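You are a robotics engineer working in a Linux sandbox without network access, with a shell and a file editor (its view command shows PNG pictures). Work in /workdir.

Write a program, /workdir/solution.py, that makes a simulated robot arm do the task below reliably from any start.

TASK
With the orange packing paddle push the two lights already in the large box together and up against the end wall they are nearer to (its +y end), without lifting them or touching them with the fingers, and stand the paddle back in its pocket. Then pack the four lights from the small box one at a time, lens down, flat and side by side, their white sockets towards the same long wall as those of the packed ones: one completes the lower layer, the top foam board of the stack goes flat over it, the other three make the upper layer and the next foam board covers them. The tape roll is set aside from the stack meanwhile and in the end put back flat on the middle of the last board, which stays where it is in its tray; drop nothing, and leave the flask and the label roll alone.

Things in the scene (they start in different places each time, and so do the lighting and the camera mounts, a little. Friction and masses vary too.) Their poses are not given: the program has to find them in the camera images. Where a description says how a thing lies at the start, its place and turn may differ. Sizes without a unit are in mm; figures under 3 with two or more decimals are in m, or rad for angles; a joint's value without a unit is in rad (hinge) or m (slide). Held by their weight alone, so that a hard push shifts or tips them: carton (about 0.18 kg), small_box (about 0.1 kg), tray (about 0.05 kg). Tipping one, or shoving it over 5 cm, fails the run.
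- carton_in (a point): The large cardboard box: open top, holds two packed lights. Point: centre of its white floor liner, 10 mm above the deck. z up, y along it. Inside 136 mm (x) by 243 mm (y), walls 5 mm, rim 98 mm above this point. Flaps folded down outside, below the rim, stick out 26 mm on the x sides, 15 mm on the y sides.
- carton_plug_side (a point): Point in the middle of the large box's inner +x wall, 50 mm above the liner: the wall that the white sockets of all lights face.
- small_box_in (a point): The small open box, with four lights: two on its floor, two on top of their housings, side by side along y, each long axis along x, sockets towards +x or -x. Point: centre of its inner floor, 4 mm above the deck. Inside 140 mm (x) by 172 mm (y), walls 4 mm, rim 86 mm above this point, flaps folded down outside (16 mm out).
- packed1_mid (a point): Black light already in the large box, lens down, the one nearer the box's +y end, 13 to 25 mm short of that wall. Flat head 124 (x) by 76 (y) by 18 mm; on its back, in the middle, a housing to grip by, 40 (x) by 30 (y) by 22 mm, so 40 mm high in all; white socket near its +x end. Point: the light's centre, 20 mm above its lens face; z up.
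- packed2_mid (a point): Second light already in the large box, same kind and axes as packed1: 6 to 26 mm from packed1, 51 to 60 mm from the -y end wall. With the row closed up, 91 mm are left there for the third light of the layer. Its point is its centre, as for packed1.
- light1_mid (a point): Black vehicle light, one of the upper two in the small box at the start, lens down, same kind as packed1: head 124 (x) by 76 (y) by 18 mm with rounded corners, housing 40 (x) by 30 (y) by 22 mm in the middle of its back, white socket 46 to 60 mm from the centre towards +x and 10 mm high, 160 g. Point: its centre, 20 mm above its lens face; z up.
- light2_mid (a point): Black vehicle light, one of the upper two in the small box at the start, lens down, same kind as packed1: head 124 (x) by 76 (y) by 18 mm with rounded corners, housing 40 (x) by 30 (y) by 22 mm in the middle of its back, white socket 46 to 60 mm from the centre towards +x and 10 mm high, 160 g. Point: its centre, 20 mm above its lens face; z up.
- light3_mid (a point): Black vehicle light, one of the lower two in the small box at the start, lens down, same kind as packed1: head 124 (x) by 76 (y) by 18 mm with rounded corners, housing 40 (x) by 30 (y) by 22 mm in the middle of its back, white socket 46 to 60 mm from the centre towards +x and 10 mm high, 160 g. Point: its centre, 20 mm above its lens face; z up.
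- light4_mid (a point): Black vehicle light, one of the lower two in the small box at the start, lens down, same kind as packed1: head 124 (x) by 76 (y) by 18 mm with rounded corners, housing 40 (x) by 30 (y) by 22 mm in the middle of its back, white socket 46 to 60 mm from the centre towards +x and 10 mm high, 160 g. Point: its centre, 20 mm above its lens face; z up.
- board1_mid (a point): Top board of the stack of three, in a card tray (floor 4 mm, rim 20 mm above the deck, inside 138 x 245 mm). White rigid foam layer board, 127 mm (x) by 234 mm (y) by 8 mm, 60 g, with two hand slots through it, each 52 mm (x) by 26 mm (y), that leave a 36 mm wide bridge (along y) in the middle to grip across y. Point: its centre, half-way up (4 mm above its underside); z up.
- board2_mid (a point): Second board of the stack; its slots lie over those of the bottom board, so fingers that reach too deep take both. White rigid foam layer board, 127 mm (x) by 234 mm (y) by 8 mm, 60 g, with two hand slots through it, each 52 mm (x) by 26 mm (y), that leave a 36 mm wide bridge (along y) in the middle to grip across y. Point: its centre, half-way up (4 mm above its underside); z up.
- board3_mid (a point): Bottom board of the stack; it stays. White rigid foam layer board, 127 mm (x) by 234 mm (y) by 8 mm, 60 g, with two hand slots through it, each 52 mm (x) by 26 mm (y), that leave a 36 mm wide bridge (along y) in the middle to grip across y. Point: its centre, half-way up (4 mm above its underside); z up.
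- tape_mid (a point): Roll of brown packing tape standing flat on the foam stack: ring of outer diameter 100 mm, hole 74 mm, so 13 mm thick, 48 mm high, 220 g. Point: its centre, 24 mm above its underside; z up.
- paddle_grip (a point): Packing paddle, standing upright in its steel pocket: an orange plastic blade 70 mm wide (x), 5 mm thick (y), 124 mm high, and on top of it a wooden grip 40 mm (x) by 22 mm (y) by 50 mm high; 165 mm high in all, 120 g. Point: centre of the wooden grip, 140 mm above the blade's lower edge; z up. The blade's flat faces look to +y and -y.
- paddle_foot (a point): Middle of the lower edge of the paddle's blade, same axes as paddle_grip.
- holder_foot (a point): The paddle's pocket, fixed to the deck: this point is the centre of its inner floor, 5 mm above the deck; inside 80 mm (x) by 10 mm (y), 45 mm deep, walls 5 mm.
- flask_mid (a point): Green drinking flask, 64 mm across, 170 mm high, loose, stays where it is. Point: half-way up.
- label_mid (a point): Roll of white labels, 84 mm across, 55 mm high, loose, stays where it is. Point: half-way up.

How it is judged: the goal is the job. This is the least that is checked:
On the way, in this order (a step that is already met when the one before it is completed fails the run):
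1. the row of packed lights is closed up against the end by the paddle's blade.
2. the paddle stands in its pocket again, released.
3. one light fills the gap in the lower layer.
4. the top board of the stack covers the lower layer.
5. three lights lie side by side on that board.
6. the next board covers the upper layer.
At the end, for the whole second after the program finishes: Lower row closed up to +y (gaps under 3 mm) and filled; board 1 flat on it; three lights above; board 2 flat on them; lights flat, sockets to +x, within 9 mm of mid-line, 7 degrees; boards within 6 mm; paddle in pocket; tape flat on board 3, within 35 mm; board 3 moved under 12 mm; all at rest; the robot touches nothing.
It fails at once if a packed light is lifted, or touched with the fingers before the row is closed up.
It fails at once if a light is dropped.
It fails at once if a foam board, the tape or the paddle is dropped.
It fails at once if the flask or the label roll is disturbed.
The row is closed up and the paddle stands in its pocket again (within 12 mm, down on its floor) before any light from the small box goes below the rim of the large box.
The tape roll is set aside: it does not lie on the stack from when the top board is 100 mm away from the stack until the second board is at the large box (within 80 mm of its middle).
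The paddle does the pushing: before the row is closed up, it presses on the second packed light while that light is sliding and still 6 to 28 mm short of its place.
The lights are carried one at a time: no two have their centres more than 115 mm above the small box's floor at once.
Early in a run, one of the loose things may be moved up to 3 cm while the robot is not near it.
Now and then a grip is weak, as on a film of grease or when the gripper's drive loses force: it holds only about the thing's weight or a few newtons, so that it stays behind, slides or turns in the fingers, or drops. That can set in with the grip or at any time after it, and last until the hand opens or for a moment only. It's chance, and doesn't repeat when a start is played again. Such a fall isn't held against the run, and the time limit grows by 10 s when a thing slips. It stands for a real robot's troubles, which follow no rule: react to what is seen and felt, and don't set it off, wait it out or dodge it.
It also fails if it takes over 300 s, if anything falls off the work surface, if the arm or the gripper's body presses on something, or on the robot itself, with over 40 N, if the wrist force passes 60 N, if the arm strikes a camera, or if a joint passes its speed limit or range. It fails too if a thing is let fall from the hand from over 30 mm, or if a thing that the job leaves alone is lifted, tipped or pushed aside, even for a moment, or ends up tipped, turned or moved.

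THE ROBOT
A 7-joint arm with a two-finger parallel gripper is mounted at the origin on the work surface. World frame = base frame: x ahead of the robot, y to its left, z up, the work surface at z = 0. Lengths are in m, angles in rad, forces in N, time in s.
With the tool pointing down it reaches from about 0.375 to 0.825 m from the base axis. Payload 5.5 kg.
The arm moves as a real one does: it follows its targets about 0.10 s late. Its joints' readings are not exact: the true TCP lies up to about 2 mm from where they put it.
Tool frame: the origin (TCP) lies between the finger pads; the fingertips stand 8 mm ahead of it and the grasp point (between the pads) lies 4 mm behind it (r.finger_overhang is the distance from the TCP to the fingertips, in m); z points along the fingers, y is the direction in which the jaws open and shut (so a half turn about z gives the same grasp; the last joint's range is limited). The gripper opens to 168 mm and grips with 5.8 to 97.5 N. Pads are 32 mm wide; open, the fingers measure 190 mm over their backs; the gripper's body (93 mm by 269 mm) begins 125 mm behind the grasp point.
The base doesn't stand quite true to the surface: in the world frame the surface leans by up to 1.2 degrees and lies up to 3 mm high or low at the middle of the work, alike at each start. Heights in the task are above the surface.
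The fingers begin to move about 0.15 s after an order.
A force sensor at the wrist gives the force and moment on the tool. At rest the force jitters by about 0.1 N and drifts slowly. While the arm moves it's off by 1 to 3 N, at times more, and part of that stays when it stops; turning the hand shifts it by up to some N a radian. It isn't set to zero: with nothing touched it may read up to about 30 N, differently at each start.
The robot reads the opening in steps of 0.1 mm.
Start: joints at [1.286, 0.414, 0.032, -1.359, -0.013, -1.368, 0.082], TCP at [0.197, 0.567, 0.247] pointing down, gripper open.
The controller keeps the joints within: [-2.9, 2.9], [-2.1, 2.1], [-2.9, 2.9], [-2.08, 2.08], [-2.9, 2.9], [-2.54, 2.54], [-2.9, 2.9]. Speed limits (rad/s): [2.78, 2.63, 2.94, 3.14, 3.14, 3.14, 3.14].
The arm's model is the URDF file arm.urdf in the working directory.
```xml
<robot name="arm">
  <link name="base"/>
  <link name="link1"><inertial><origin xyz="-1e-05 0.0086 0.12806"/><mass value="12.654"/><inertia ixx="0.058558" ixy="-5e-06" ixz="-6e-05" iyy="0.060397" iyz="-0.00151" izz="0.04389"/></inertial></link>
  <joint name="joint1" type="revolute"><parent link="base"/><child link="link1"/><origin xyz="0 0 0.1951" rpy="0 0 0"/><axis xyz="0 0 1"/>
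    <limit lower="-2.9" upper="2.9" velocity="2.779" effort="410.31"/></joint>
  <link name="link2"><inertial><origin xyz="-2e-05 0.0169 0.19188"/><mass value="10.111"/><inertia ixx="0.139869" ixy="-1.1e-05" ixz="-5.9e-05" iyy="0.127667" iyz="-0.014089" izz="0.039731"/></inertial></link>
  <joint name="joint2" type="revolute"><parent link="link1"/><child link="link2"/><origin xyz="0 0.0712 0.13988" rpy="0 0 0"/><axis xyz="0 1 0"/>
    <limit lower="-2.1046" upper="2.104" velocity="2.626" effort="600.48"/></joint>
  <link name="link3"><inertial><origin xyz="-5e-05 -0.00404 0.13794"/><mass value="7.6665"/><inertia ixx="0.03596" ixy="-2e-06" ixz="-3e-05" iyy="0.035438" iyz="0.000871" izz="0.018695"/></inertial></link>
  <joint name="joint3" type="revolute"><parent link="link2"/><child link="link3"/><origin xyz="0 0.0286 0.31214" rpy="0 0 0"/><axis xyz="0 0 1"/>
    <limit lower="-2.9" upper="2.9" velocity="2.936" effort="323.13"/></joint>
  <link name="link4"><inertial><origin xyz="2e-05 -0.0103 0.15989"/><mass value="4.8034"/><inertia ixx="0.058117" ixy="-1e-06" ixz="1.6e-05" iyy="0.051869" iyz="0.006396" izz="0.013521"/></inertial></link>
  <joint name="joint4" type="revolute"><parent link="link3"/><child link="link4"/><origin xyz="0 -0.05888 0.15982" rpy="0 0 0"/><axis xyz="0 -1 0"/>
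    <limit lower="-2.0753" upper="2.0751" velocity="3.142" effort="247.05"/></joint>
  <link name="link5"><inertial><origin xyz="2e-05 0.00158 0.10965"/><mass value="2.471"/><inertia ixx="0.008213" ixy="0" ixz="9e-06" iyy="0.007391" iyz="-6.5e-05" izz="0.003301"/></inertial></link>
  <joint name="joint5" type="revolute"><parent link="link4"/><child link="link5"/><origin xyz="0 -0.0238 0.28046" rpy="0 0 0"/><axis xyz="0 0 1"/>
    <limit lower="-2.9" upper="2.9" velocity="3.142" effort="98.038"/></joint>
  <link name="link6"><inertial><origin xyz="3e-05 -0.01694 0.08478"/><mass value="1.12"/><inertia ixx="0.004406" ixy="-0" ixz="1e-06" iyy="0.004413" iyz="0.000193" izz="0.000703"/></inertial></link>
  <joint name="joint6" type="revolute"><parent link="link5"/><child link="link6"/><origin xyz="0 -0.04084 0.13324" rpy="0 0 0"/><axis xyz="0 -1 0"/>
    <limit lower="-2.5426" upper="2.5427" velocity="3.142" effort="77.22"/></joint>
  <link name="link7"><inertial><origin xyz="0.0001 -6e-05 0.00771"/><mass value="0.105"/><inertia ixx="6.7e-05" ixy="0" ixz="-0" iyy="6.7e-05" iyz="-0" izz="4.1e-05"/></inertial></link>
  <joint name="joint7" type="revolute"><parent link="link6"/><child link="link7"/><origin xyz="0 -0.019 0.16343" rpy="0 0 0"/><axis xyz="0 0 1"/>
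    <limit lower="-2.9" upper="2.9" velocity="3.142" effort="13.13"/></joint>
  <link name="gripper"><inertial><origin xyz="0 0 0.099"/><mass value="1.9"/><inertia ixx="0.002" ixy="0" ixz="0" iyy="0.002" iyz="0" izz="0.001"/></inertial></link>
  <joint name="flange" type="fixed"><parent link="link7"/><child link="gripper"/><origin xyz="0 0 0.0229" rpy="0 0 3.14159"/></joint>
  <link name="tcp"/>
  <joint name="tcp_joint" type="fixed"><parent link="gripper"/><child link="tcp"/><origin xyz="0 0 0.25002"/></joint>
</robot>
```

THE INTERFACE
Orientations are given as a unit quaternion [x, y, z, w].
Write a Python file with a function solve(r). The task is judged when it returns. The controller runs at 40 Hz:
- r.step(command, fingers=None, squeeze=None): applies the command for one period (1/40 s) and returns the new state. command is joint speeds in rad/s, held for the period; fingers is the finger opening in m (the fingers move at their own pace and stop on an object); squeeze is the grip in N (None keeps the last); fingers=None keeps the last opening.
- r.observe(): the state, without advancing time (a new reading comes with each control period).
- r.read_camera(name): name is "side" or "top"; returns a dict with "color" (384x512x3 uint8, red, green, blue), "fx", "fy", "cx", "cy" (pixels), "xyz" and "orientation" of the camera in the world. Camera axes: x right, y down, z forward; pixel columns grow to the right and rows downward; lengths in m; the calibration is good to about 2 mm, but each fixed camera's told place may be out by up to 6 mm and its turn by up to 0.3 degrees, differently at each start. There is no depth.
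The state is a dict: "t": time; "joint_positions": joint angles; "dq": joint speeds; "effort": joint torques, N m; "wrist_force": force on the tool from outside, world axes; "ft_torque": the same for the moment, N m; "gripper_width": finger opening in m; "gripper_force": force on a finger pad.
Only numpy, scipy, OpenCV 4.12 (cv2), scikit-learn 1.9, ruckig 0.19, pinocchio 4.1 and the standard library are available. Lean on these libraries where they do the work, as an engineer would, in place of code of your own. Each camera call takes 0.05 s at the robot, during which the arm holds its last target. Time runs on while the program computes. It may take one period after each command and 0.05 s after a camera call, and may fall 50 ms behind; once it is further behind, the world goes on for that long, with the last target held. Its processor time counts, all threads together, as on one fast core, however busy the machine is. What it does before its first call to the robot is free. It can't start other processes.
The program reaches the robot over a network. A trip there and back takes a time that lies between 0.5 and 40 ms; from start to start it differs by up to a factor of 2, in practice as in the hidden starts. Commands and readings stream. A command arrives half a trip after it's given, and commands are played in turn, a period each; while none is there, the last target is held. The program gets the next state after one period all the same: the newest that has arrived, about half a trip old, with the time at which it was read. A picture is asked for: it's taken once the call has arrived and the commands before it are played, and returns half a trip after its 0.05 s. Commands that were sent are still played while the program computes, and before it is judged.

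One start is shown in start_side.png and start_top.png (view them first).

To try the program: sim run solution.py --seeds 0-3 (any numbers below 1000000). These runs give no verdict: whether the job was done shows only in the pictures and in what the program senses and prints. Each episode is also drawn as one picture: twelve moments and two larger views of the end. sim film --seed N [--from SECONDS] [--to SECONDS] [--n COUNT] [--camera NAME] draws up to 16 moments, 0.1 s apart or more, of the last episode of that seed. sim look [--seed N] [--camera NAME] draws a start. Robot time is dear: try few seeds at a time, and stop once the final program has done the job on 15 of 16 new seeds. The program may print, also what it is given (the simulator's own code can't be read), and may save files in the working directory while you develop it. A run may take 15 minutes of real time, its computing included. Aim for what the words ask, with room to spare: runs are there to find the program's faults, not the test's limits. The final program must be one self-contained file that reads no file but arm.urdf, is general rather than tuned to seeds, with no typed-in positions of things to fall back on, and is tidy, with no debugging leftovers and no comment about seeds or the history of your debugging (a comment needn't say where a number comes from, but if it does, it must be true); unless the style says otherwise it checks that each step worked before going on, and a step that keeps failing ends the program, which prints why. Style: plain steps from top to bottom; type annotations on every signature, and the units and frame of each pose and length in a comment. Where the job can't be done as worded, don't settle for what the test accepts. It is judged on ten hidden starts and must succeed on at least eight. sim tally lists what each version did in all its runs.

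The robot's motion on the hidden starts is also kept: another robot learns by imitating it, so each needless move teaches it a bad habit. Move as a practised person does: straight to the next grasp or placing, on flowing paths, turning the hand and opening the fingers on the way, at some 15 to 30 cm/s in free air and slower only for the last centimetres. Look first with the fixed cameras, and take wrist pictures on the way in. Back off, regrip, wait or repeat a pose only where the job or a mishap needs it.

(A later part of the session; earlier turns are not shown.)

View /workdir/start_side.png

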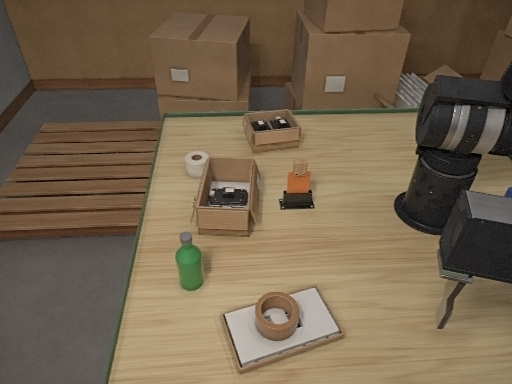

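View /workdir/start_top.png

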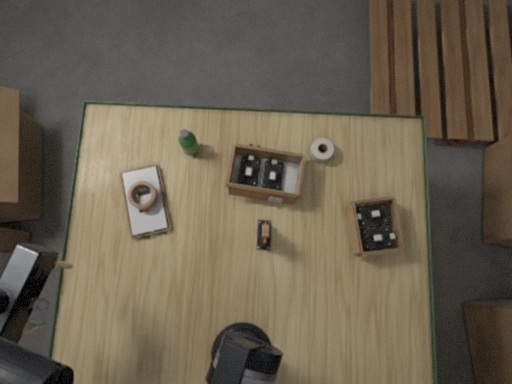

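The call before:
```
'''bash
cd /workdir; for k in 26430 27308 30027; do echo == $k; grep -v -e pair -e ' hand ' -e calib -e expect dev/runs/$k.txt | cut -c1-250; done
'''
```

```text
== 26430
  0.00 spots [0.73 0.74 0.78 0.78 0.42 0.5 ]
  0.00 boxes [0.56 0.6  0.63 0.84]
  0.00 locate carton {'top': [1.02, 0.94, 0.95], 'side': [0.97, 0.11, 1.03]} nan [602.9  -0.4   0.   -6. ] [('packed light', nan, [-0.6, 65.2, 10.0, -0.3]), ('packed light', nan, [-1.8, -27.8, 10.0, -0.6])]
  0.00 locate small box {'top': [1.03, 1.08, 1.02], 'side': [0.79, 0.64, 0.58]} nan [ 520.8 -254.3    0.   -97.7] [('light', nan, [-2.2, 44.5, 44.0, 0.6]), ('light', nan, [-1.1, -39.8, 44.0, 179.2])]
  0.00 locate tray {'top': [1.04, 0.79, 0.79], 'side': [1.03, 0.72, 0.88]} nan [532.7 350.7   0.   91.2] [('board', nan, [1.0, 2.4, 20.0, -0.6]), ('tape', nan, [8.2, -1.2, 28.0, -100.2])]
  0.00 locate pocket {'top': [1.12, 1.07], 'side': [1.93, 0.79]} nan [401.7 129.1   0.    8.2] [('paddle', nan, [-0.9, -1.8, 5.0, -0.4])]
  4.11 correct [-0.5 -1.7 -0.   0. ]
  4.64 locate carton {'top': [1.0, 0.95, 0.93], 'side': [0.97, 0.12, 1.06]} 0.82 [605.2  -0.6   0.   -6. ] [('packed light', 0.91, [0.1, 65.1, 10.0, 0.7]), ('packed light', 0.95, [-1.1, -28.0, 10.0, -1.0])]
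  4.85 grip paddle 22.0 20.0 [   0.2   -0.5 -117.6   -0.1] [0. 0. 0.]
 10.03 locate carton {'top': [0.15, 0.0, 0.0], 'side': [0.87, 0.0, 0.79]} 0.37 [606.6   0.3   0.   -5.8] [('packed light', nan, [-0.1, 83.6, 10.0, 0.0]), ('packed light', 0.85, [-1.4, 7.0, 10.0, 1.0])]
 14.23 land paddle True -0.5 [0.8 0.1 0.  0. ] [-0.6  0.7 21. ] False
 14.38 locate carton {'top': [0.99, 0.94, 0.93], 'side': [0.96, 0.0, 0.79]} 0.82 [607.1   0.4   0.   -5.9] [('packed light', 0.87, [-0.4, 83.0, 10.0, 0.9]), ('packed light', 0.94, [-2.2, 7.3, 10.0, 0.5])]
 14.38 locate flask {'top': [1.08], 'side': [1.04]} 0.8 [ 739.1 -262.5    0.     5.1] []
 14.38 locate small box {'top': [1.03, 1.06, 1.06], 'side': [0.79, 0.61, 0.64]} 0.88 [ 527.4 -256.4    0.   -97.7] [('light', 0.87, [-2.3, 43.6, 44.0, 0.6]), ('light', 0.9, [-1.0, -41.1, 44.0, 179.0])]
 18.27 locate carton {'top': [0.77, 0.72, 0.88], 'side': [0.97, 0.0, 0.78]} 0.87 [607.5   0.5   0.   -6. ] [('packed light', 0.93, [-1.0, 83.0, 10.0, 1.0]), ('packed light', 0.94, [-2.3, 7.0, 10.0, 0.5])]
 18.60 grip light 29.9 16.0 [  0.2  -0.2 -22.9  -0. ] [0. 0. 0.]
 22.38 land light True 0.4 [0.3 0.4 0.  0.1] [-1.9  0.1  9.5] False
 22.52 locate tray {'top': [0.6, 0.41, 0.56], 'side': [1.03, 0.73, 0.87]} 0.84 [534.4 349.8   0.   91.4] [('board', 0.71, [1.1, -2.1, 20.0, 0.4]), ('tape', 0.85, [7.4, -5.3, 28.0, -101.6])]
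 22.52 locate flask {'top': [1.03], 'side': [1.04]} 0.8 [ 739.7 -263.3    0.    16.9] []
 22.52 locate label roll {'top': [1.09], 'side': [1.05]} 0.91 [752.5 244.    0.    3.4] []
 26.53 locate carton {'top': [1.02, 0.93, 0.93, 0.95], 'side': [0.55, 0.0, 0.74, 0.82]} 0.84 [607.6   0.4   0.   -5.9] [('packed light', 0.92, [-0.9, 83.2, 10.0, 0.5]), ('packed light', 0.94, [-2.3, 7.2, 10.0, 0.5]), ('light', 0.89, [-2.3, -70.7, 10.
 26.98 grip tape 99.8 16.0 [   0.1    0.3  -18.4 -180. ] [0. 0. 0.]
 29.43 land tape True 0.4 [ 0.1 -0.5  0.  -0. ] [-2.5  0.8  6.3] False
 29.58 locate tray {'top': [1.04, 0.99], 'side': [0.0, 0.0]} 0.89 [537.5 349.2   0.   91.9] [('board', 0.83, [2.2, -0.1, 20.0, 0.0])]
 32.08 locate tape {'top': [0.0], 'side': [0.39]} 0.58 [ 540.6  500.1    0.  -269.5] []
 32.08 locate carton {'top': [1.02, 0.93, 0.93, 0.92], 'side': [0.62, 0.0, 0.79, 0.83]} 0.85 [607.5   0.3   0.   -5.9] [('packed light', 0.92, [-0.8, 83.4, 10.0, 0.3]), ('packed light', 0.94, [-2.0, 7.3, 10.0, 0.4]), ('light', 0.92, [-2.0, -70.6, 10.
 32.52 grip board 35.8 16.0 [  0.1  -0.   -2.4 180. ] [0. 0. 0.]
 36.62 land board True 0.4 [   0.2   -0.     0.  -180. ] [-1.7  0.3  8.2] False
 36.77 way ['top'] [0.92 0.64]
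 36.77 locate small box {'top': [1.03, 1.04, 0.97], 'side': [0.44, 0.56, 0.0]} 0.9 [ 529.  -256.2    0.   -97.5] [('light', 0.91, [-1.1, -42.5, 44.0, 178.8]), ('light', 0.92, [-0.2, 41.7, 4.0, -0.4])]
 40.04 locate carton {'top': [1.02, 0.89], 'side': [0.97, 0.71]} 0.86 [606.3   0.5   0.   -5.8] [('board', 0.85, [0.3, -1.0, 50.0, -179.9])]
 40.34 grip light 29.9 16.0 [ -0.2   0.6 -22.9   0. ] [0. 0. 0.]
 43.92 land light True 0.4 [ 0.3 -0.2  0.  -0.1] [-0.3 -1.   6.4] False
 44.07 way ['top'] [0.87 0.62]
 44.07 locate small box {'top': [1.03, 1.06, 0.9], 'side': [0.46, 0.04, 0.19]} 0.82 [ 529.  -256.1    0.   -97.4] [('light', 0.83, [0.2, 42.0, 4.0, -0.8]), ('light', 0.86, [3.9, -42.9, 4.0, -179.6])]
 44.24 rise 0.009500000000000008
 47.62 locate carton {'top': [0.66, 0.66, 0.5], 'side': [0.97, 0.48, 0.53]} 0.85 [605.5   0.8   0.   -6.5] [('light', 0.94, [2.7, 80.9, 58.0, 0.7]), ('board', 0.8, [1.0, -1.4, 50.0, -179.3])]
 48.10 grip light 29.9 16.0 [  0.   -0.3 -32.3   0. ] [0. 0. 0.]
 51.73 land light True 0.3 [0.1 0.9 0.  0. ] [-0.9  0.5  7.1] False
 51.88 locate small box {'top': [1.03, 0.94], 'side': [0.38, 0.19]} 0.61 [ 529.5 -255.7    0.   -97.3] [('light', 0.88, [4.6, -43.2, 4.0, -179.4])]
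 55.23 locate carton {'top': [0.99, 1.03, 1.03], 'side': [0.96, 0.47, 0.85]} 0.87 [606.3   0.6   0.   -6.6] [('light', 0.9, [1.5, 80.3, 58.0, 0.9]), ('light', 0.87, [-2.4, 4.3, 58.0, 0.0])]
 55.60 grip light 29.9 16.0 [  0.    0.6 -22.9   0. ] [0. 0. 0.]
 59.20 land light True 0.4 [0.3 0.8 0.  0. ] [-0.7  0.9  7.2] False
 59.35 locate tray {'top': [0.75, 0.7], 'side': [1.03, 0.97]} 0.94 [533.8 349.6   0.   91.5] [('board', 0.92, [0.9, -4.7, 12.0, 0.3])]
 62.85 locate carton {'top': [1.02, 1.03, 1.01, 1.04], 'side': [0.62, 0.5, 0.84, 0.8]} 0.81 [607.1  -0.3   0.   -5.9] [('light', 0.92, [1.5, 81.2, 58.0, 0.1]), ('light', 0.91, [-3.5, 4.3, 58.0, -0.0]), ('light', 0.87, [0.5, -73.1, 58.0, -0.5])]
 63.27 grip board 35.9 8.0 [  -0.    -0.2   -2.4 -180. ] [0. 0. 0.]
 63.29 PRINT board: the grip is weak
 63.82 grip board 35.8 16.0 [   0.    -0.2   -2.4 -180. ] [0. 0. 0.]
 67.37 land board True 0.4 [   0.2   -0.     0.  -180. ] [-1.4  0.5  8.1] False
 67.52 locate tape {'top': [0.81], 'side': [0.4]} 0.61 [ 540.1  499.4    0.  -271.2] []
 71.34 locate carton {'top': [1.02, 0.97], 'side': [0.95, 0.94]} 0.94 [610.   -0.2   0.   -6.1] [('board', 0.97, [-3.6, -1.8, 98.0, -179.5])]
 71.34 locate tray {'top': [1.04, 0.98], 'side': [0.0, 0.0]} 0.88 [538.5 353.4   0.   92.1] [('board', 0.86, [-5.8, 3.3, 4.0, -0.5])]
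 71.72 grip tape 98.1 16.0 [  -0.1   -0.   -18.4 -180. ] [0. 0. 0.]
 74.19 land tape True 2.7 [ 1.  -0.2  0.   0.1] [0. 0. 0.] False
 75.72 locate tray {'top': [0.61, 0.5, 0.38], 'side': [1.01, 0.72, 0.87]} 0.87 [538.7 351.9   0.   91.6] [('board', 0.81, [-4.7, 4.1, 4.0, 0.1]), ('tape', 0.82, [3.3, -0.6, 12.0, -8.8])]
 75.72 PRINT Done: the carton is packed.
== 27308
  0.00 spots [0.81 0.82 0.73 0.65 0.36 0.49]
  0.00 boxes [0.51 0.47 0.59 0.87]
  0.00 locate carton {'top': [1.02, 0.99, 1.0], 'side': [0.97, 0.03, 1.05]} nan [545.2 -12.5   0.   -3. ] [('packed light', nan, [-2.8, 68.2, 10.0, 0.7]), ('packed light', nan, [-0.2, -28.5, 10.0, 1.5])]
  0.00 locate small box {'top': [1.03, 1.07, 1.04], 'side': [0.99, 0.82, 0.88]} nan [ 405.4  430.2    0.  -100.6] [('light', nan, [-3.1, 41.4, 44.0, -179.4]), ('light', nan, [1.2, -41.8, 44.0, -0.2])]
  0.00 locate tray {'top': [1.04, 0.78, 0.76], 'side': [1.15, 0.7, 1.07]} nan [ 367.2 -346.5    0.    81.1] [('board', nan, [1.3, 1.8, 20.0, -0.9]), ('tape', nan, [4.7, 9.7, 28.0, -90.5])]
  0.00 locate pocket {'top': [1.2, 0.93], 'side': [1.97, 0.77]} nan [411.9 187.7   0.   -2. ] [('paddle', nan, [-0.6, 0.3, 5.0, 0.4])]
  3.98 correct [0.8 0.5 0.  0. ]
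  4.57 locate carton {'top': [0.94, 0.9, 0.99], 'side': [0.96, 0.04, 1.05]} 0.89 [546.8 -12.8   0.   -2.7] [('packed light', 0.95, [-3.0, 68.7, 10.0, 0.6]), ('packed light', 0.94, [-0.5, -27.7, 10.0, 1.1])]
  4.73 grip paddle 22.0 20.0 [   0.6    0.4 -117.7    0. ] [0. 0. 0.]
 10.01 locate carton {'top': [0.13, 0.0, 0.0], 'side': [0.88, 0.0, 0.7]} 0.23 [544.9 -10.7   0.   -3.3] [('packed light', nan, [-2.8, 83.5, 10.0, 0.0]), ('packed light', 0.75, [1.4, 7.6, 10.0, 1.0])]
 14.36 land paddle True -0.4 [ 0.9 -0.1  0.  -0. ] [-0.1 -0.1 15.3] False
 14.51 locate carton {'top': [0.93, 0.84, 1.0], 'side': [0.96, 0.0, 0.69]} 0.86 [545.7 -11.3   0.   -2.8] [('packed light', 0.91, [-3.0, 83.7, 10.0, 0.1]), ('packed light', 0.96, [0.3, 8.8, 10.0, 0.0])]
 14.51 locate flask {'top': [1.08], 'side': [1.02]} 0.73 [727.3 260.3   0.    6. ] []
 14.51 locate small box {'top': [0.17, 0.0, 0.13], 'side': [1.0, 0.86, 0.9]} 0.84 [ 403.8  429.9    0.  -100.6] [('light', 0.86, [-2.7, 42.4, 44.0, -179.0]), ('light', 0.87, [1.8, -41.0, 44.0, -0.2])]
 17.78 locate carton {'top': [1.02, 0.93, 0.99], 'side': [0.82, 0.0, 0.67]} 0.85 [545.7 -10.3   0.   -3. ] [('packed light', 0.92, [-2.8, 82.6, 10.0, 0.1]), ('packed light', 0.96, [0.4, 8.0, 10.0, 0.3])]
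 18.13 grip light 29.9 16.0 [ -0.6  -0.7 -22.9  -0. ] [0. 0. 0.]
 22.68 land light True 0.5 [ 0.3 -0.   0.  -0. ] [-1.8  3.8 10. ] False
 22.83 locate tray {'top': [1.04, 0.79, 0.74], 'side': [0.93, 0.51, 1.08]} 0.91 [ 367.5 -347.4    0.    80.7] [('board', 0.9, [1.9, 4.5, 20.0, -0.7]), ('tape', 0.84, [5.1, 12.7, 28.0, -107.0])]
 22.83 locate flask {'top': [1.07], 'side': [1.02]} 0.7 [727.6 260.6   0.    4.4] []
 22.83 locate label roll {'top': [1.08], 'side': [1.07]} 0.91 [ 715.  -270.6    0.    -7. ] []
 26.40 locate carton {'top': [1.01, 0.93, 0.99, 0.99], 'side': [0.97, 0.0, 0.69, 0.84]} 0.86 [545.6 -10.7   0.   -3.1] [('packed light', 0.89, [-3.1, 82.5, 10.0, 0.6]), ('packed light', 0.94, [0.5, 7.6, 10.0, 0.7]), ('light', 0.93, [-0.6, -69.6, 10.0
 26.73 grip tape 99.3 16.0 [ -0.2   0.4 -18.4  -0. ] [0. 0. 0.]
 29.82 land tape True 0.3 [-0.1 -0.3  0.  -0. ] [-2.1  2.  13.5] False
 29.98 locate tray {'top': [0.72, 0.72], 'side': [0.22, 0.17]} 0.9 [ 367.5 -344.7    0.    82.5] [('board', 0.85, [-1.9, 4.4, 20.0, -2.3])]
 32.90 locate tape {'top': [0.37], 'side': [0.81]} 0.81 [ 418.6 -209.4    0.    76.9] []
 32.90 locate carton {'top': [0.98, 0.94, 0.99, 0.98], 'side': [0.96, 0.0, 0.7, 0.84]} 0.86 [545.5 -10.9   0.   -3.1] [('packed light', 0.89, [-3.2, 82.4, 10.0, 0.5]), ('packed light', 0.95, [0.6, 7.5, 10.0, 0.7]), ('light', 0.94, [-0.4, -69.7, 10.0,
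 33.28 grip board 35.8 16.0 [-0.1  0.4 -2.3  0. ] [0. 0. 0.]
 37.26 land board True 0.3 [ 0.4 -0.5  0.  -0. ] [-1.6  1.   9.1] False
 37.41 way ['top', 'side'] [1.61 1.43]
 37.41 locate small box {'top': [0.79, 0.58, 1.0], 'side': [1.0, 0.9, 0.63]} 0.72 [ 404.1  429.8    0.  -100.6] [('light', 0.86, [1.9, -41.1, 44.0, -1.5]), ('light', 0.76, [1.1, 42.2, 4.0, 179.9])]
 41.38 locate carton {'top': [1.02, 0.91], 'side': [0.97, 0.7]} 0.91 [545.3 -10.6   0.   -2.9] [('board', 0.85, [0.1, -1.6, 50.0, -0.2])]
 41.77 grip light 30.0 15.9 [  0.4  -0.1 -22.9  -0. ] [0. 0. 0.]
 45.60 land light True 0.4 [ 0.4 -0.3  0.  -0. ] [-1.6  0.1  7.4] False
 45.75 way ['top', 'side'] [1.68 1.23]
 45.75 locate small box {'top': [0.99, 0.94, 0.96], 'side': [1.0, 0.7, 0.68]} 0.74 [ 404.4  429.9    0.  -100.6] [('light', 0.73, [1.2, 42.0, 4.0, -179.7]), ('light', 0.81, [5.2, -43.4, 4.0, 1.0])]
 49.43 locate carton {'top': [1.02, 1.06, 0.61], 'side': [0.91, 0.45, 0.54]} 0.94 [545.3 -10.3   0.   -3.2] [('light', 0.94, [-0.0, 81.3, 58.0, 0.9]), ('board', 0.92, [0.2, -1.1, 50.0, 0.0])]
 49.73 grip light 29.9 16.0 [ -0.4   0.1 -22.9  -0. ] [0. 0. 0.]
 53.88 land light True 0.4 [ 0.4 -0.4  0.  -0. ] [-2.1  1.4 11.6] False
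 54.02 locate small box {'top': [0.89, 0.71], 'side': [1.0, 0.73]} 0.55 [ 404.3  430.5    0.  -100.3] [('light', 0.84, [5.7, -43.2, 4.0, 0.6])]
 58.05 locate carton {'top': [1.02, 1.04, 1.05], 'side': [0.97, 0.45, 0.83]} 0.93 [545.6 -10.    0.   -3.2] [('light', 0.9, [-0.1, 80.2, 58.0, 1.3]), ('light', 0.94, [-0.4, 3.6, 58.0, -0.1])]
 58.45 grip light 29.9 16.0 [  0.7   0.2 -22.9  -0. ] [0. 0. 0.]
 62.98 land light True 0.4 [0.4 0.5 0.  0.1] [-1.1  0.9  9.6] False
 63.12 locate tray {'top': [1.04, 0.97], 'side': [0.76, 0.81]} 0.94 [ 367.8 -347.6    0.    80.7] [('board', 0.94, [-1.0, 0.6, 12.0, -0.2])]
 66.21 locate carton {'top': [0.96, 1.04, 1.04, 1.03], 'side': [0.97, 0.46, 0.83, 0.82]} 0.84 [545.2 -10.6   0.   -3.2] [('light', 0.91, [0.3, 81.1, 58.0, 1.2]), ('light', 0.92, [0.2, 3.7, 58.0, 0.2]), ('light', 0.88, [0.5, -72.4, 58.0, 0.2])]
 66.58 grip board 35.8 16.0 [ 0.1  0.6 -2.4 -0. ] [0. 0. 0.]
 70.01 land board True 0.3 [ 0.4 -0.4  0.  -0. ] [-1.2  0.   7.8] False
 70.16 JUMP tape [  5.3 -22.6   0.    0. ]
 70.16 locate tape {'top': [0.7], 'side': [0.81]} 0.52 [ 422.4 -234.3    0.    76.3] []
 73.56 locate carton {'top': [0.98, 0.97], 'side': [0.93, 0.93]} 0.96 [546.  -10.4   0.   -2.9] [('board', 0.97, [-1.2, -1.1, 98.0, -0.2])]
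 73.56 locate tray {'top': [0.51, 0.46], 'side': [0.26, 0.21]} 0.89 [ 365.3 -342.6    0.    81. ] [('board', nan, [-4.0, -2.8, 4.0, -0.8])]
 73.90 grip tape 97.2 15.2 [  0.1   0.4 -18.3   0. ] [0. 0. 0.]
 76.30 land tape True 2.5 [-1.1 -1.1  0.   0.1] [0. 0. 0.] False
 77.83 JUMP tape [ 2.2 13.6  0.   0. ]
 77.83 locate tray {'top': [0.31, 0.23, 0.15], 'side': [1.1, 0.58, 1.04]} 0.86 [ 369.2 -346.6    0.    79.8] [('board', 0.82, [-1.0, 1.5, 4.0, 0.7]), ('tape', 0.68, [21.6, 4.2, 12.0, -0.3])]
 77.83 PRINT tape: it does not lie where it was put
 80.20 locate carton {'top': [0.29], 'side': [0.96]} 0.94 [545.5 -11.1   0.   -2.9] []
 80.20 JUMP small box [ 3.1 35.3  0.   0. ]
 80.20 locate small box {'top': [1.03], 'side': [1.0]} 0.5 [ 408.7  464.5    0.  -101.4] []
 80.20 locate tray {'top': [1.04], 'side': [0.58]} 0.74 [ 369.1 -344.6    0.    79.8] []
 80.20 trial [ 369. -321.   12.   85.] 0.78 499
 80.20 trial [ 370. -332.   12.   74.] 0.4 398
 80.20 trial [ 369. -320.   12.  -11.] 0.79 498
 80.20 trial [458. 467.   4.  -6.] 0.14 263
 80.20 trial [419. 221.   0.   0.] 0.39 -309
 80.20 height [0.004, 0.012] 488 0.014000000000000002 490 [378, 387, 490, 489, 484, 470, 452, 432, 413, 397, 383, 369, 358, 346, 331, 317, 301, 281, 258, 235, 212, 190, 173, 166, 161]
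 80.20 found [ 370.5 -317.7   12.    55.2] 0.7774580121040344 True
 83.62 locate tray {'top': [0.01, 0.0, 0.0], 'side': [0.58, 0.28, 0.28]} 0.9 [ 368.9 -347.4    0.    79.7] [('board', nan, [-1.0, 1.5, 4.0, 0.7]), ('tape', nan, [26.7, 3.4, 12.0, 0.0])]
 83.78 grip tape 98.8 16.0 [ -2.6   0.1 -18.3  -0.1] [0. 0. 0.]
 85.83 land tape True -0.6 [-0.4 -0.6  0.  -0. ] [-0.1  0.4  2.6] False
 85.98 PRINT Done: the carton is packed.
== 30027
  0.00 spots [0.84 0.91 0.79 0.87 0.51 0.49]
  0.00 boxes [0.55 0.59 0.59 0.83]
  0.00 locate carton {'top': [1.02, 0.97, 0.96], 'side': [0.96, 0.12, 1.03]} nan [597.4  38.    0.   -1.6] [('packed light', nan, [-2.8, 61.8, 10.0, 0.6]), ('packed light', nan, [-0.8, -29.5, 10.0, -1.1])]
  0.00 locate small box {'top': [1.04, 1.05, 0.99], 'side': [1.02, 0.9, 0.94]} nan [ 491.6  375.6    0.  -272.7] [('light', nan, [-2.8, 44.7, 44.0, -0.0]), ('light', nan, [2.3, -42.1, 44.0, 179.0])]
  0.00 locate tray {'top': [1.04, 0.8, 0.74], 'side': [1.02, 0.67, 1.08]} nan [ 488.  -276.1    0.    97.6] [('board', nan, [1.8, -1.7, 20.0, -0.0]), ('tape', nan, [-0.6, -4.1, 28.0, -91.2])]
  0.00 locate pocket {'top': [1.21, 0.93], 'side': [2.0, 0.75]} nan [394.9 146.7   0.  172.8] [('paddle', nan, [2.2, 0.3, 5.0, -1.1])]
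  4.20 correct [ 1.3 -0.2 -0.   0. ]
  4.79 locate carton {'top': [1.01, 0.95, 0.96], 'side': [0.97, 0.16, 1.0]} 0.85 [599.9  39.3   0.   -2. ] [('packed light', 0.96, [-3.1, 62.0, 10.0, 0.9]), ('packed light', 0.96, [-0.3, -29.5, 10.0, -0.8])]
  4.97 grip paddle 22.0 20.0 [   0.6   -0.4 -117.9  179.9] [0. 0. 0.]
 10.18 locate carton {'top': [0.17, 0.0, 0.0], 'side': [0.87, 0.0, 0.77]} 0.45 [598.5  41.1   0.   -1.8] [('packed light', nan, [-3.0, 83.5, 10.0, 0.0]), ('packed light', 0.72, [-0.4, 5.7, 10.0, -0.1])]
 14.14 land paddle True 0.6 [-0.1 -0.1  0.  -0. ] [-0.6  0.2  2.5] False
 14.29 locate carton {'top': [1.01, 0.95, 0.97], 'side': [0.96, 0.0, 0.81]} 0.84 [598.6  40.8   0.   -1.9] [('packed light', 0.92, [-3.2, 83.4, 10.0, 0.5]), ('packed light', 0.91, [-0.9, 7.7, 10.0, 0.3])]
 14.29 locate flask {'top': [1.07], 'side': [1.02]} 0.8 [743.8 303.1   0.    3. ] []
 14.29 locate small box {'top': [0.5, 0.06, 0.96], 'side': [1.01, 0.9, 0.86]} 0.77 [ 492.5  377.1    0.  -274. ] [('light', 0.89, [-2.2, 42.9, 44.0, 1.3]), ('light', 0.91, [3.8, -43.7, 44.0, 179.5])]
 17.77 locate carton {'top': [1.02, 0.93, 0.96], 'side': [0.36, 0.0, 0.0]} 0.83 [599.9  40.    0.   -2. ] [('packed light', 0.93, [-4.4, 83.8, 10.0, 0.7]), ('packed light', 0.95, [-2.7, 8.0, 10.0, 0.2])]
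 18.09 grip light 30.0 16.0 [  0.8   0.6 -22.9  -0. ] [0. 0. 0.]
 22.29 land light True 0.5 [ 0.3 -0.4  0.  -0. ] [-1.5 -0.2  9. ] False
 22.44 locate tray {'top': [1.03, 0.79, 0.74], 'side': [0.66, 0.37, 0.77]} 0.89 [ 489.8 -273.2    0.    96.8] [('board', 0.87, [1.1, -3.1, 20.0, 0.1]), ('tape', 0.8, [-1.7, -5.6, 28.0, -90.4])]
 22.44 locate flask {'top': [1.09], 'side': [1.03]} 0.79 [744.3 302.8   0.    8. ] []
 22.44 locate label roll {'top': [1.08], 'side': [0.85]} 0.91 [ 703.6 -273.9    0.    -2.5] []
 25.82 locate carton {'top': [1.01, 0.92, 0.95, 0.97], 'side': [0.97, 0.0, 0.8, 0.88]} 0.87 [598.8  40.2   0.   -1.7] [('packed light', 0.95, [-2.8, 83.8, 10.0, 0.3]), ('packed light', 0.95, [-1.1, 7.6, 10.0, 0.1]), ('light', 0.93, [1.7, -71.5, 10.0,
 26.16 grip tape 98.1 16.0 [  -0.3   -0.5  -18.4 -180. ] [0. 0. 0.]
 28.71 land tape True 2.9 [-0.7 -0.5  0.   0. ] [0. 0. 0.] False
 28.86 locate tray {'top': [0.17, 0.17], 'side': [0.89, 0.94]} 0.91 [ 490.8 -271.9    0.    97.2] [('board', 0.86, [0.8, -2.3, 20.0, -0.3])]
 31.39 locate tape {'top': [0.28], 'side': [0.49]} 0.9 [ 559.7 -410.5    0.  -264.6] []
 31.39 locate carton {'top': [0.98, 0.94, 0.96, 0.99], 'side': [0.97, 0.0, 0.8, 0.87]} 0.88 [598.8  40.3   0.   -1.7] [('packed light', 0.95, [-2.7, 83.8, 10.0, 0.2]), ('packed light', 0.95, [-1.1, 7.6, 10.0, 0.0]), ('light', 0.94, [1.6, -71.4, 10.0,
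 31.67 grip board 35.8 16.0 [ -0.2  -0.4  -2.4 180. ] [0. 0. 0.]
 35.44 land board True 0.4 [  0.1  -0.2   0.  180. ] [-1.3  0.8  9.4] False
 35.59 way ['top', 'side'] [1.66 1.21]
 35.59 locate small box {'top': [0.97, 1.02, 0.91], 'side': [1.01, 0.9, 0.74]} 0.84 [ 494.2  376.9    0.  -273.9] [('light', 0.95, [-2.4, 44.1, 44.0, 0.9]), ('light', 0.94, [3.6, -41.2, 4.0, -178.6])]
 39.23 locate carton {'top': [1.02, 0.9], 'side': [0.78, 0.61]} 0.9 [598.4  40.3   0.   -1.7] [('board', 0.86, [0.3, -0.7, 50.0, 179.7])]
 39.48 grip light 29.9 16.0 [ -0.6  -0.2 -22.9  -0. ] [0. 0. 0.]
 42.88 land light True 0.4 [0.2 0.6 0.  0.1] [-0.9  0.4  6.2] False
 43.03 way ['top', 'side'] [1.75 1.48]
 43.03 locate small box {'top': [0.81, 0.96, 0.86], 'side': [1.01, 0.67, 0.65]} 0.86 [ 494.1  376.8    0.  -274.2] [('light', 0.88, [-1.3, 42.1, 4.0, -0.4]), ('light', 0.84, [3.8, -41.7, 4.0, -178.3])]
 46.44 locate carton {'top': [1.02, 1.04, 0.61], 'side': [0.51, 0.41, 0.51]} 0.9 [599.3  40.3   0.   -2.2] [('light', 0.95, [-1.6, 81.9, 58.0, 0.8]), ('board', 0.87, [-0.5, -1.1, 50.0, -179.9])]
 46.77 grip light 29.9 16.0 [  0.5  -0.1 -22.9  -0. ] [0. 0. 0.]
 50.52 land light True 0.5 [ 0.4 -0.3  0.  -0. ] [-0.9 -0.3  6.7] False
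 50.67 locate small box {'top': [1.04, 0.94], 'side': [1.01, 0.68]} 0.62 [ 494.7  376.5    0.  -274.2] [('light', 0.91, [-1.0, 42.4, 4.0, -0.8])]
 54.33 locate carton {'top': [1.02, 1.03, 1.04], 'side': [0.83, 0.44, 0.87]} 0.9 [598.9  40.    0.   -2.2] [('light', 0.95, [-1.1, 82.0, 58.0, 0.7]), ('light', 0.94, [1.1, 4.1, 58.0, -0.4])]
 54.70 grip light 29.9 16.0 [ -0.6  -0.1 -22.8  -0. ] [0. 0. 0.]
 55.45 PRINT light: it slipped out of the fingers
 58.48 locate carton {'top': [0.09], 'side': [0.97]} 0.85 [599.2  40.1   0.   -2.1] []
 58.48 JUMP small box [-10.9   2.8   0.    0. ]
 58.48 locate small box {'top': [1.04], 'side': [1.01]} 0.42 [ 484.6  377.4    0.  -273.6] []
 58.48 locate tray {'top': [1.04], 'side': [0.69]} 0.95 [ 488.5 -272.4    0.    97.1] []
 58.48 spots [ 0.71  0.46  0.75  0.33 -1.   -1.   -1.   -1.   -1.  ]
 58.48 trial [ 452.  375.    4. -275.] 0.87 179
 58.48 trial [596. -33.  58.  -2.] -1.0 -423
 58.48 trial [636. -67.  58. 366.] 0.81 -448
 58.48 trial [451. 375.   4.  84.] 0.88 186
 58.48 trial [459. 424.   4. 264.] 0.54 -124
 58.48 trial [208.  19.   0. 120.] -1.0 -327
 58.48 trial [198.  45.   0.   0.] -1.0 -367
 58.48 trial [198.  82.   0.   0.] -1.0 -451
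 58.48 height [0.004] 181 0.004 181 [181, 138, 84, 14, -52, -115, -159, -177, -188, -201, -203, -204, -211, -249, -378, -430, -482, -521, -556, -582, -608, -633, -659, -663, -671]
 58.48 found [452.2 375.3   4.   85.2] 0.9016751646995544 True
 62.34 locate carton {'top': [1.02, 1.03, 1.04], 'side': [0.83, 0.43, 0.87]} 0.9 [599.   40.    0.   -2.2] [('light', 0.95, [-1.1, 81.9, 58.0, 0.8]), ('light', 0.93, [1.2, 4.1, 58.0, -0.6])]
 62.69 grip light 29.9 16.0 [ -0.3   0.3 -22.9  -0. ] [0. 0. 0.]
 66.84 land light True 0.4 [0.5 0.  0.  0. ] [-1.   0.6  8. ] False
 66.99 locate tray {'top': [1.03, 0.98], 'side': [0.63, 0.64]} 0.96 [ 485.8 -271.5    0.    97.2] [('board', 0.97, [-1.5, -1.6, 12.0, -0.0])]
 69.92 locate carton {'top': [0.97, 1.03, 1.05, 1.05], 'side': [0.97, 0.49, 0.87, 0.83]} 0.83 [599.2  39.9   0.   -1.6] [('light', 0.95, [-0.4, 82.1, 58.0, 0.1]), ('light', 0.94, [1.0, 3.6, 58.0, -1.0]), ('light', 0.88, [0.4, -73.8, 58.0, -0.6])]
 70.38 grip board 35.8 16.0 [ -0.2  -0.5  -2.4 180. ] [0. 0. 0.]
 73.66 land board True 0.3 [   0.2    0.2    0.  -180. ] [-1.9  0.  10.3] False
 73.81 locate tape {'top': [0.8], 'side': [0.05]} 0.54 [ 557.9 -408.7    0.  -270.4] []
 77.43 locate carton {'top': [0.95, 0.96], 'side': [0.97, 0.96]} 0.93 [599.6  41.7   0.   -1.6] [('board', 0.9, [-0.7, -2.3, 98.0, -179.8])]
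 77.43 locate tray {'top': [0.15, 0.12], 'side': [0.92, 0.83]} 0.91 [ 489.2 -271.7    0.    97.2] [('board', 0.91, [-0.6, -2.4, 4.0, -0.4])]
 77.78 grip tape 98.1 16.0 [ -0.4  -0.3 -18.3 180. ] [0. 0. 0.]
 80.21 land tape True 0.3 [-0.2 -0.2  0.  -0. ] [-1.2  2.4 13.5] False
 81.74 locate tray {'top': [0.07, 0.05, 0.0], 'side': [0.97, 0.53, 1.03]} 0.89 [ 489.  -272.3    0.    96.4] [('board', 0.86, [-0.3, -2.8, 4.0, 0.5]), ('tape', 0.83, [-2.0, -1.0, 12.0, -2.3])]
 81.74 PRINT Done: the carton is packed.
```

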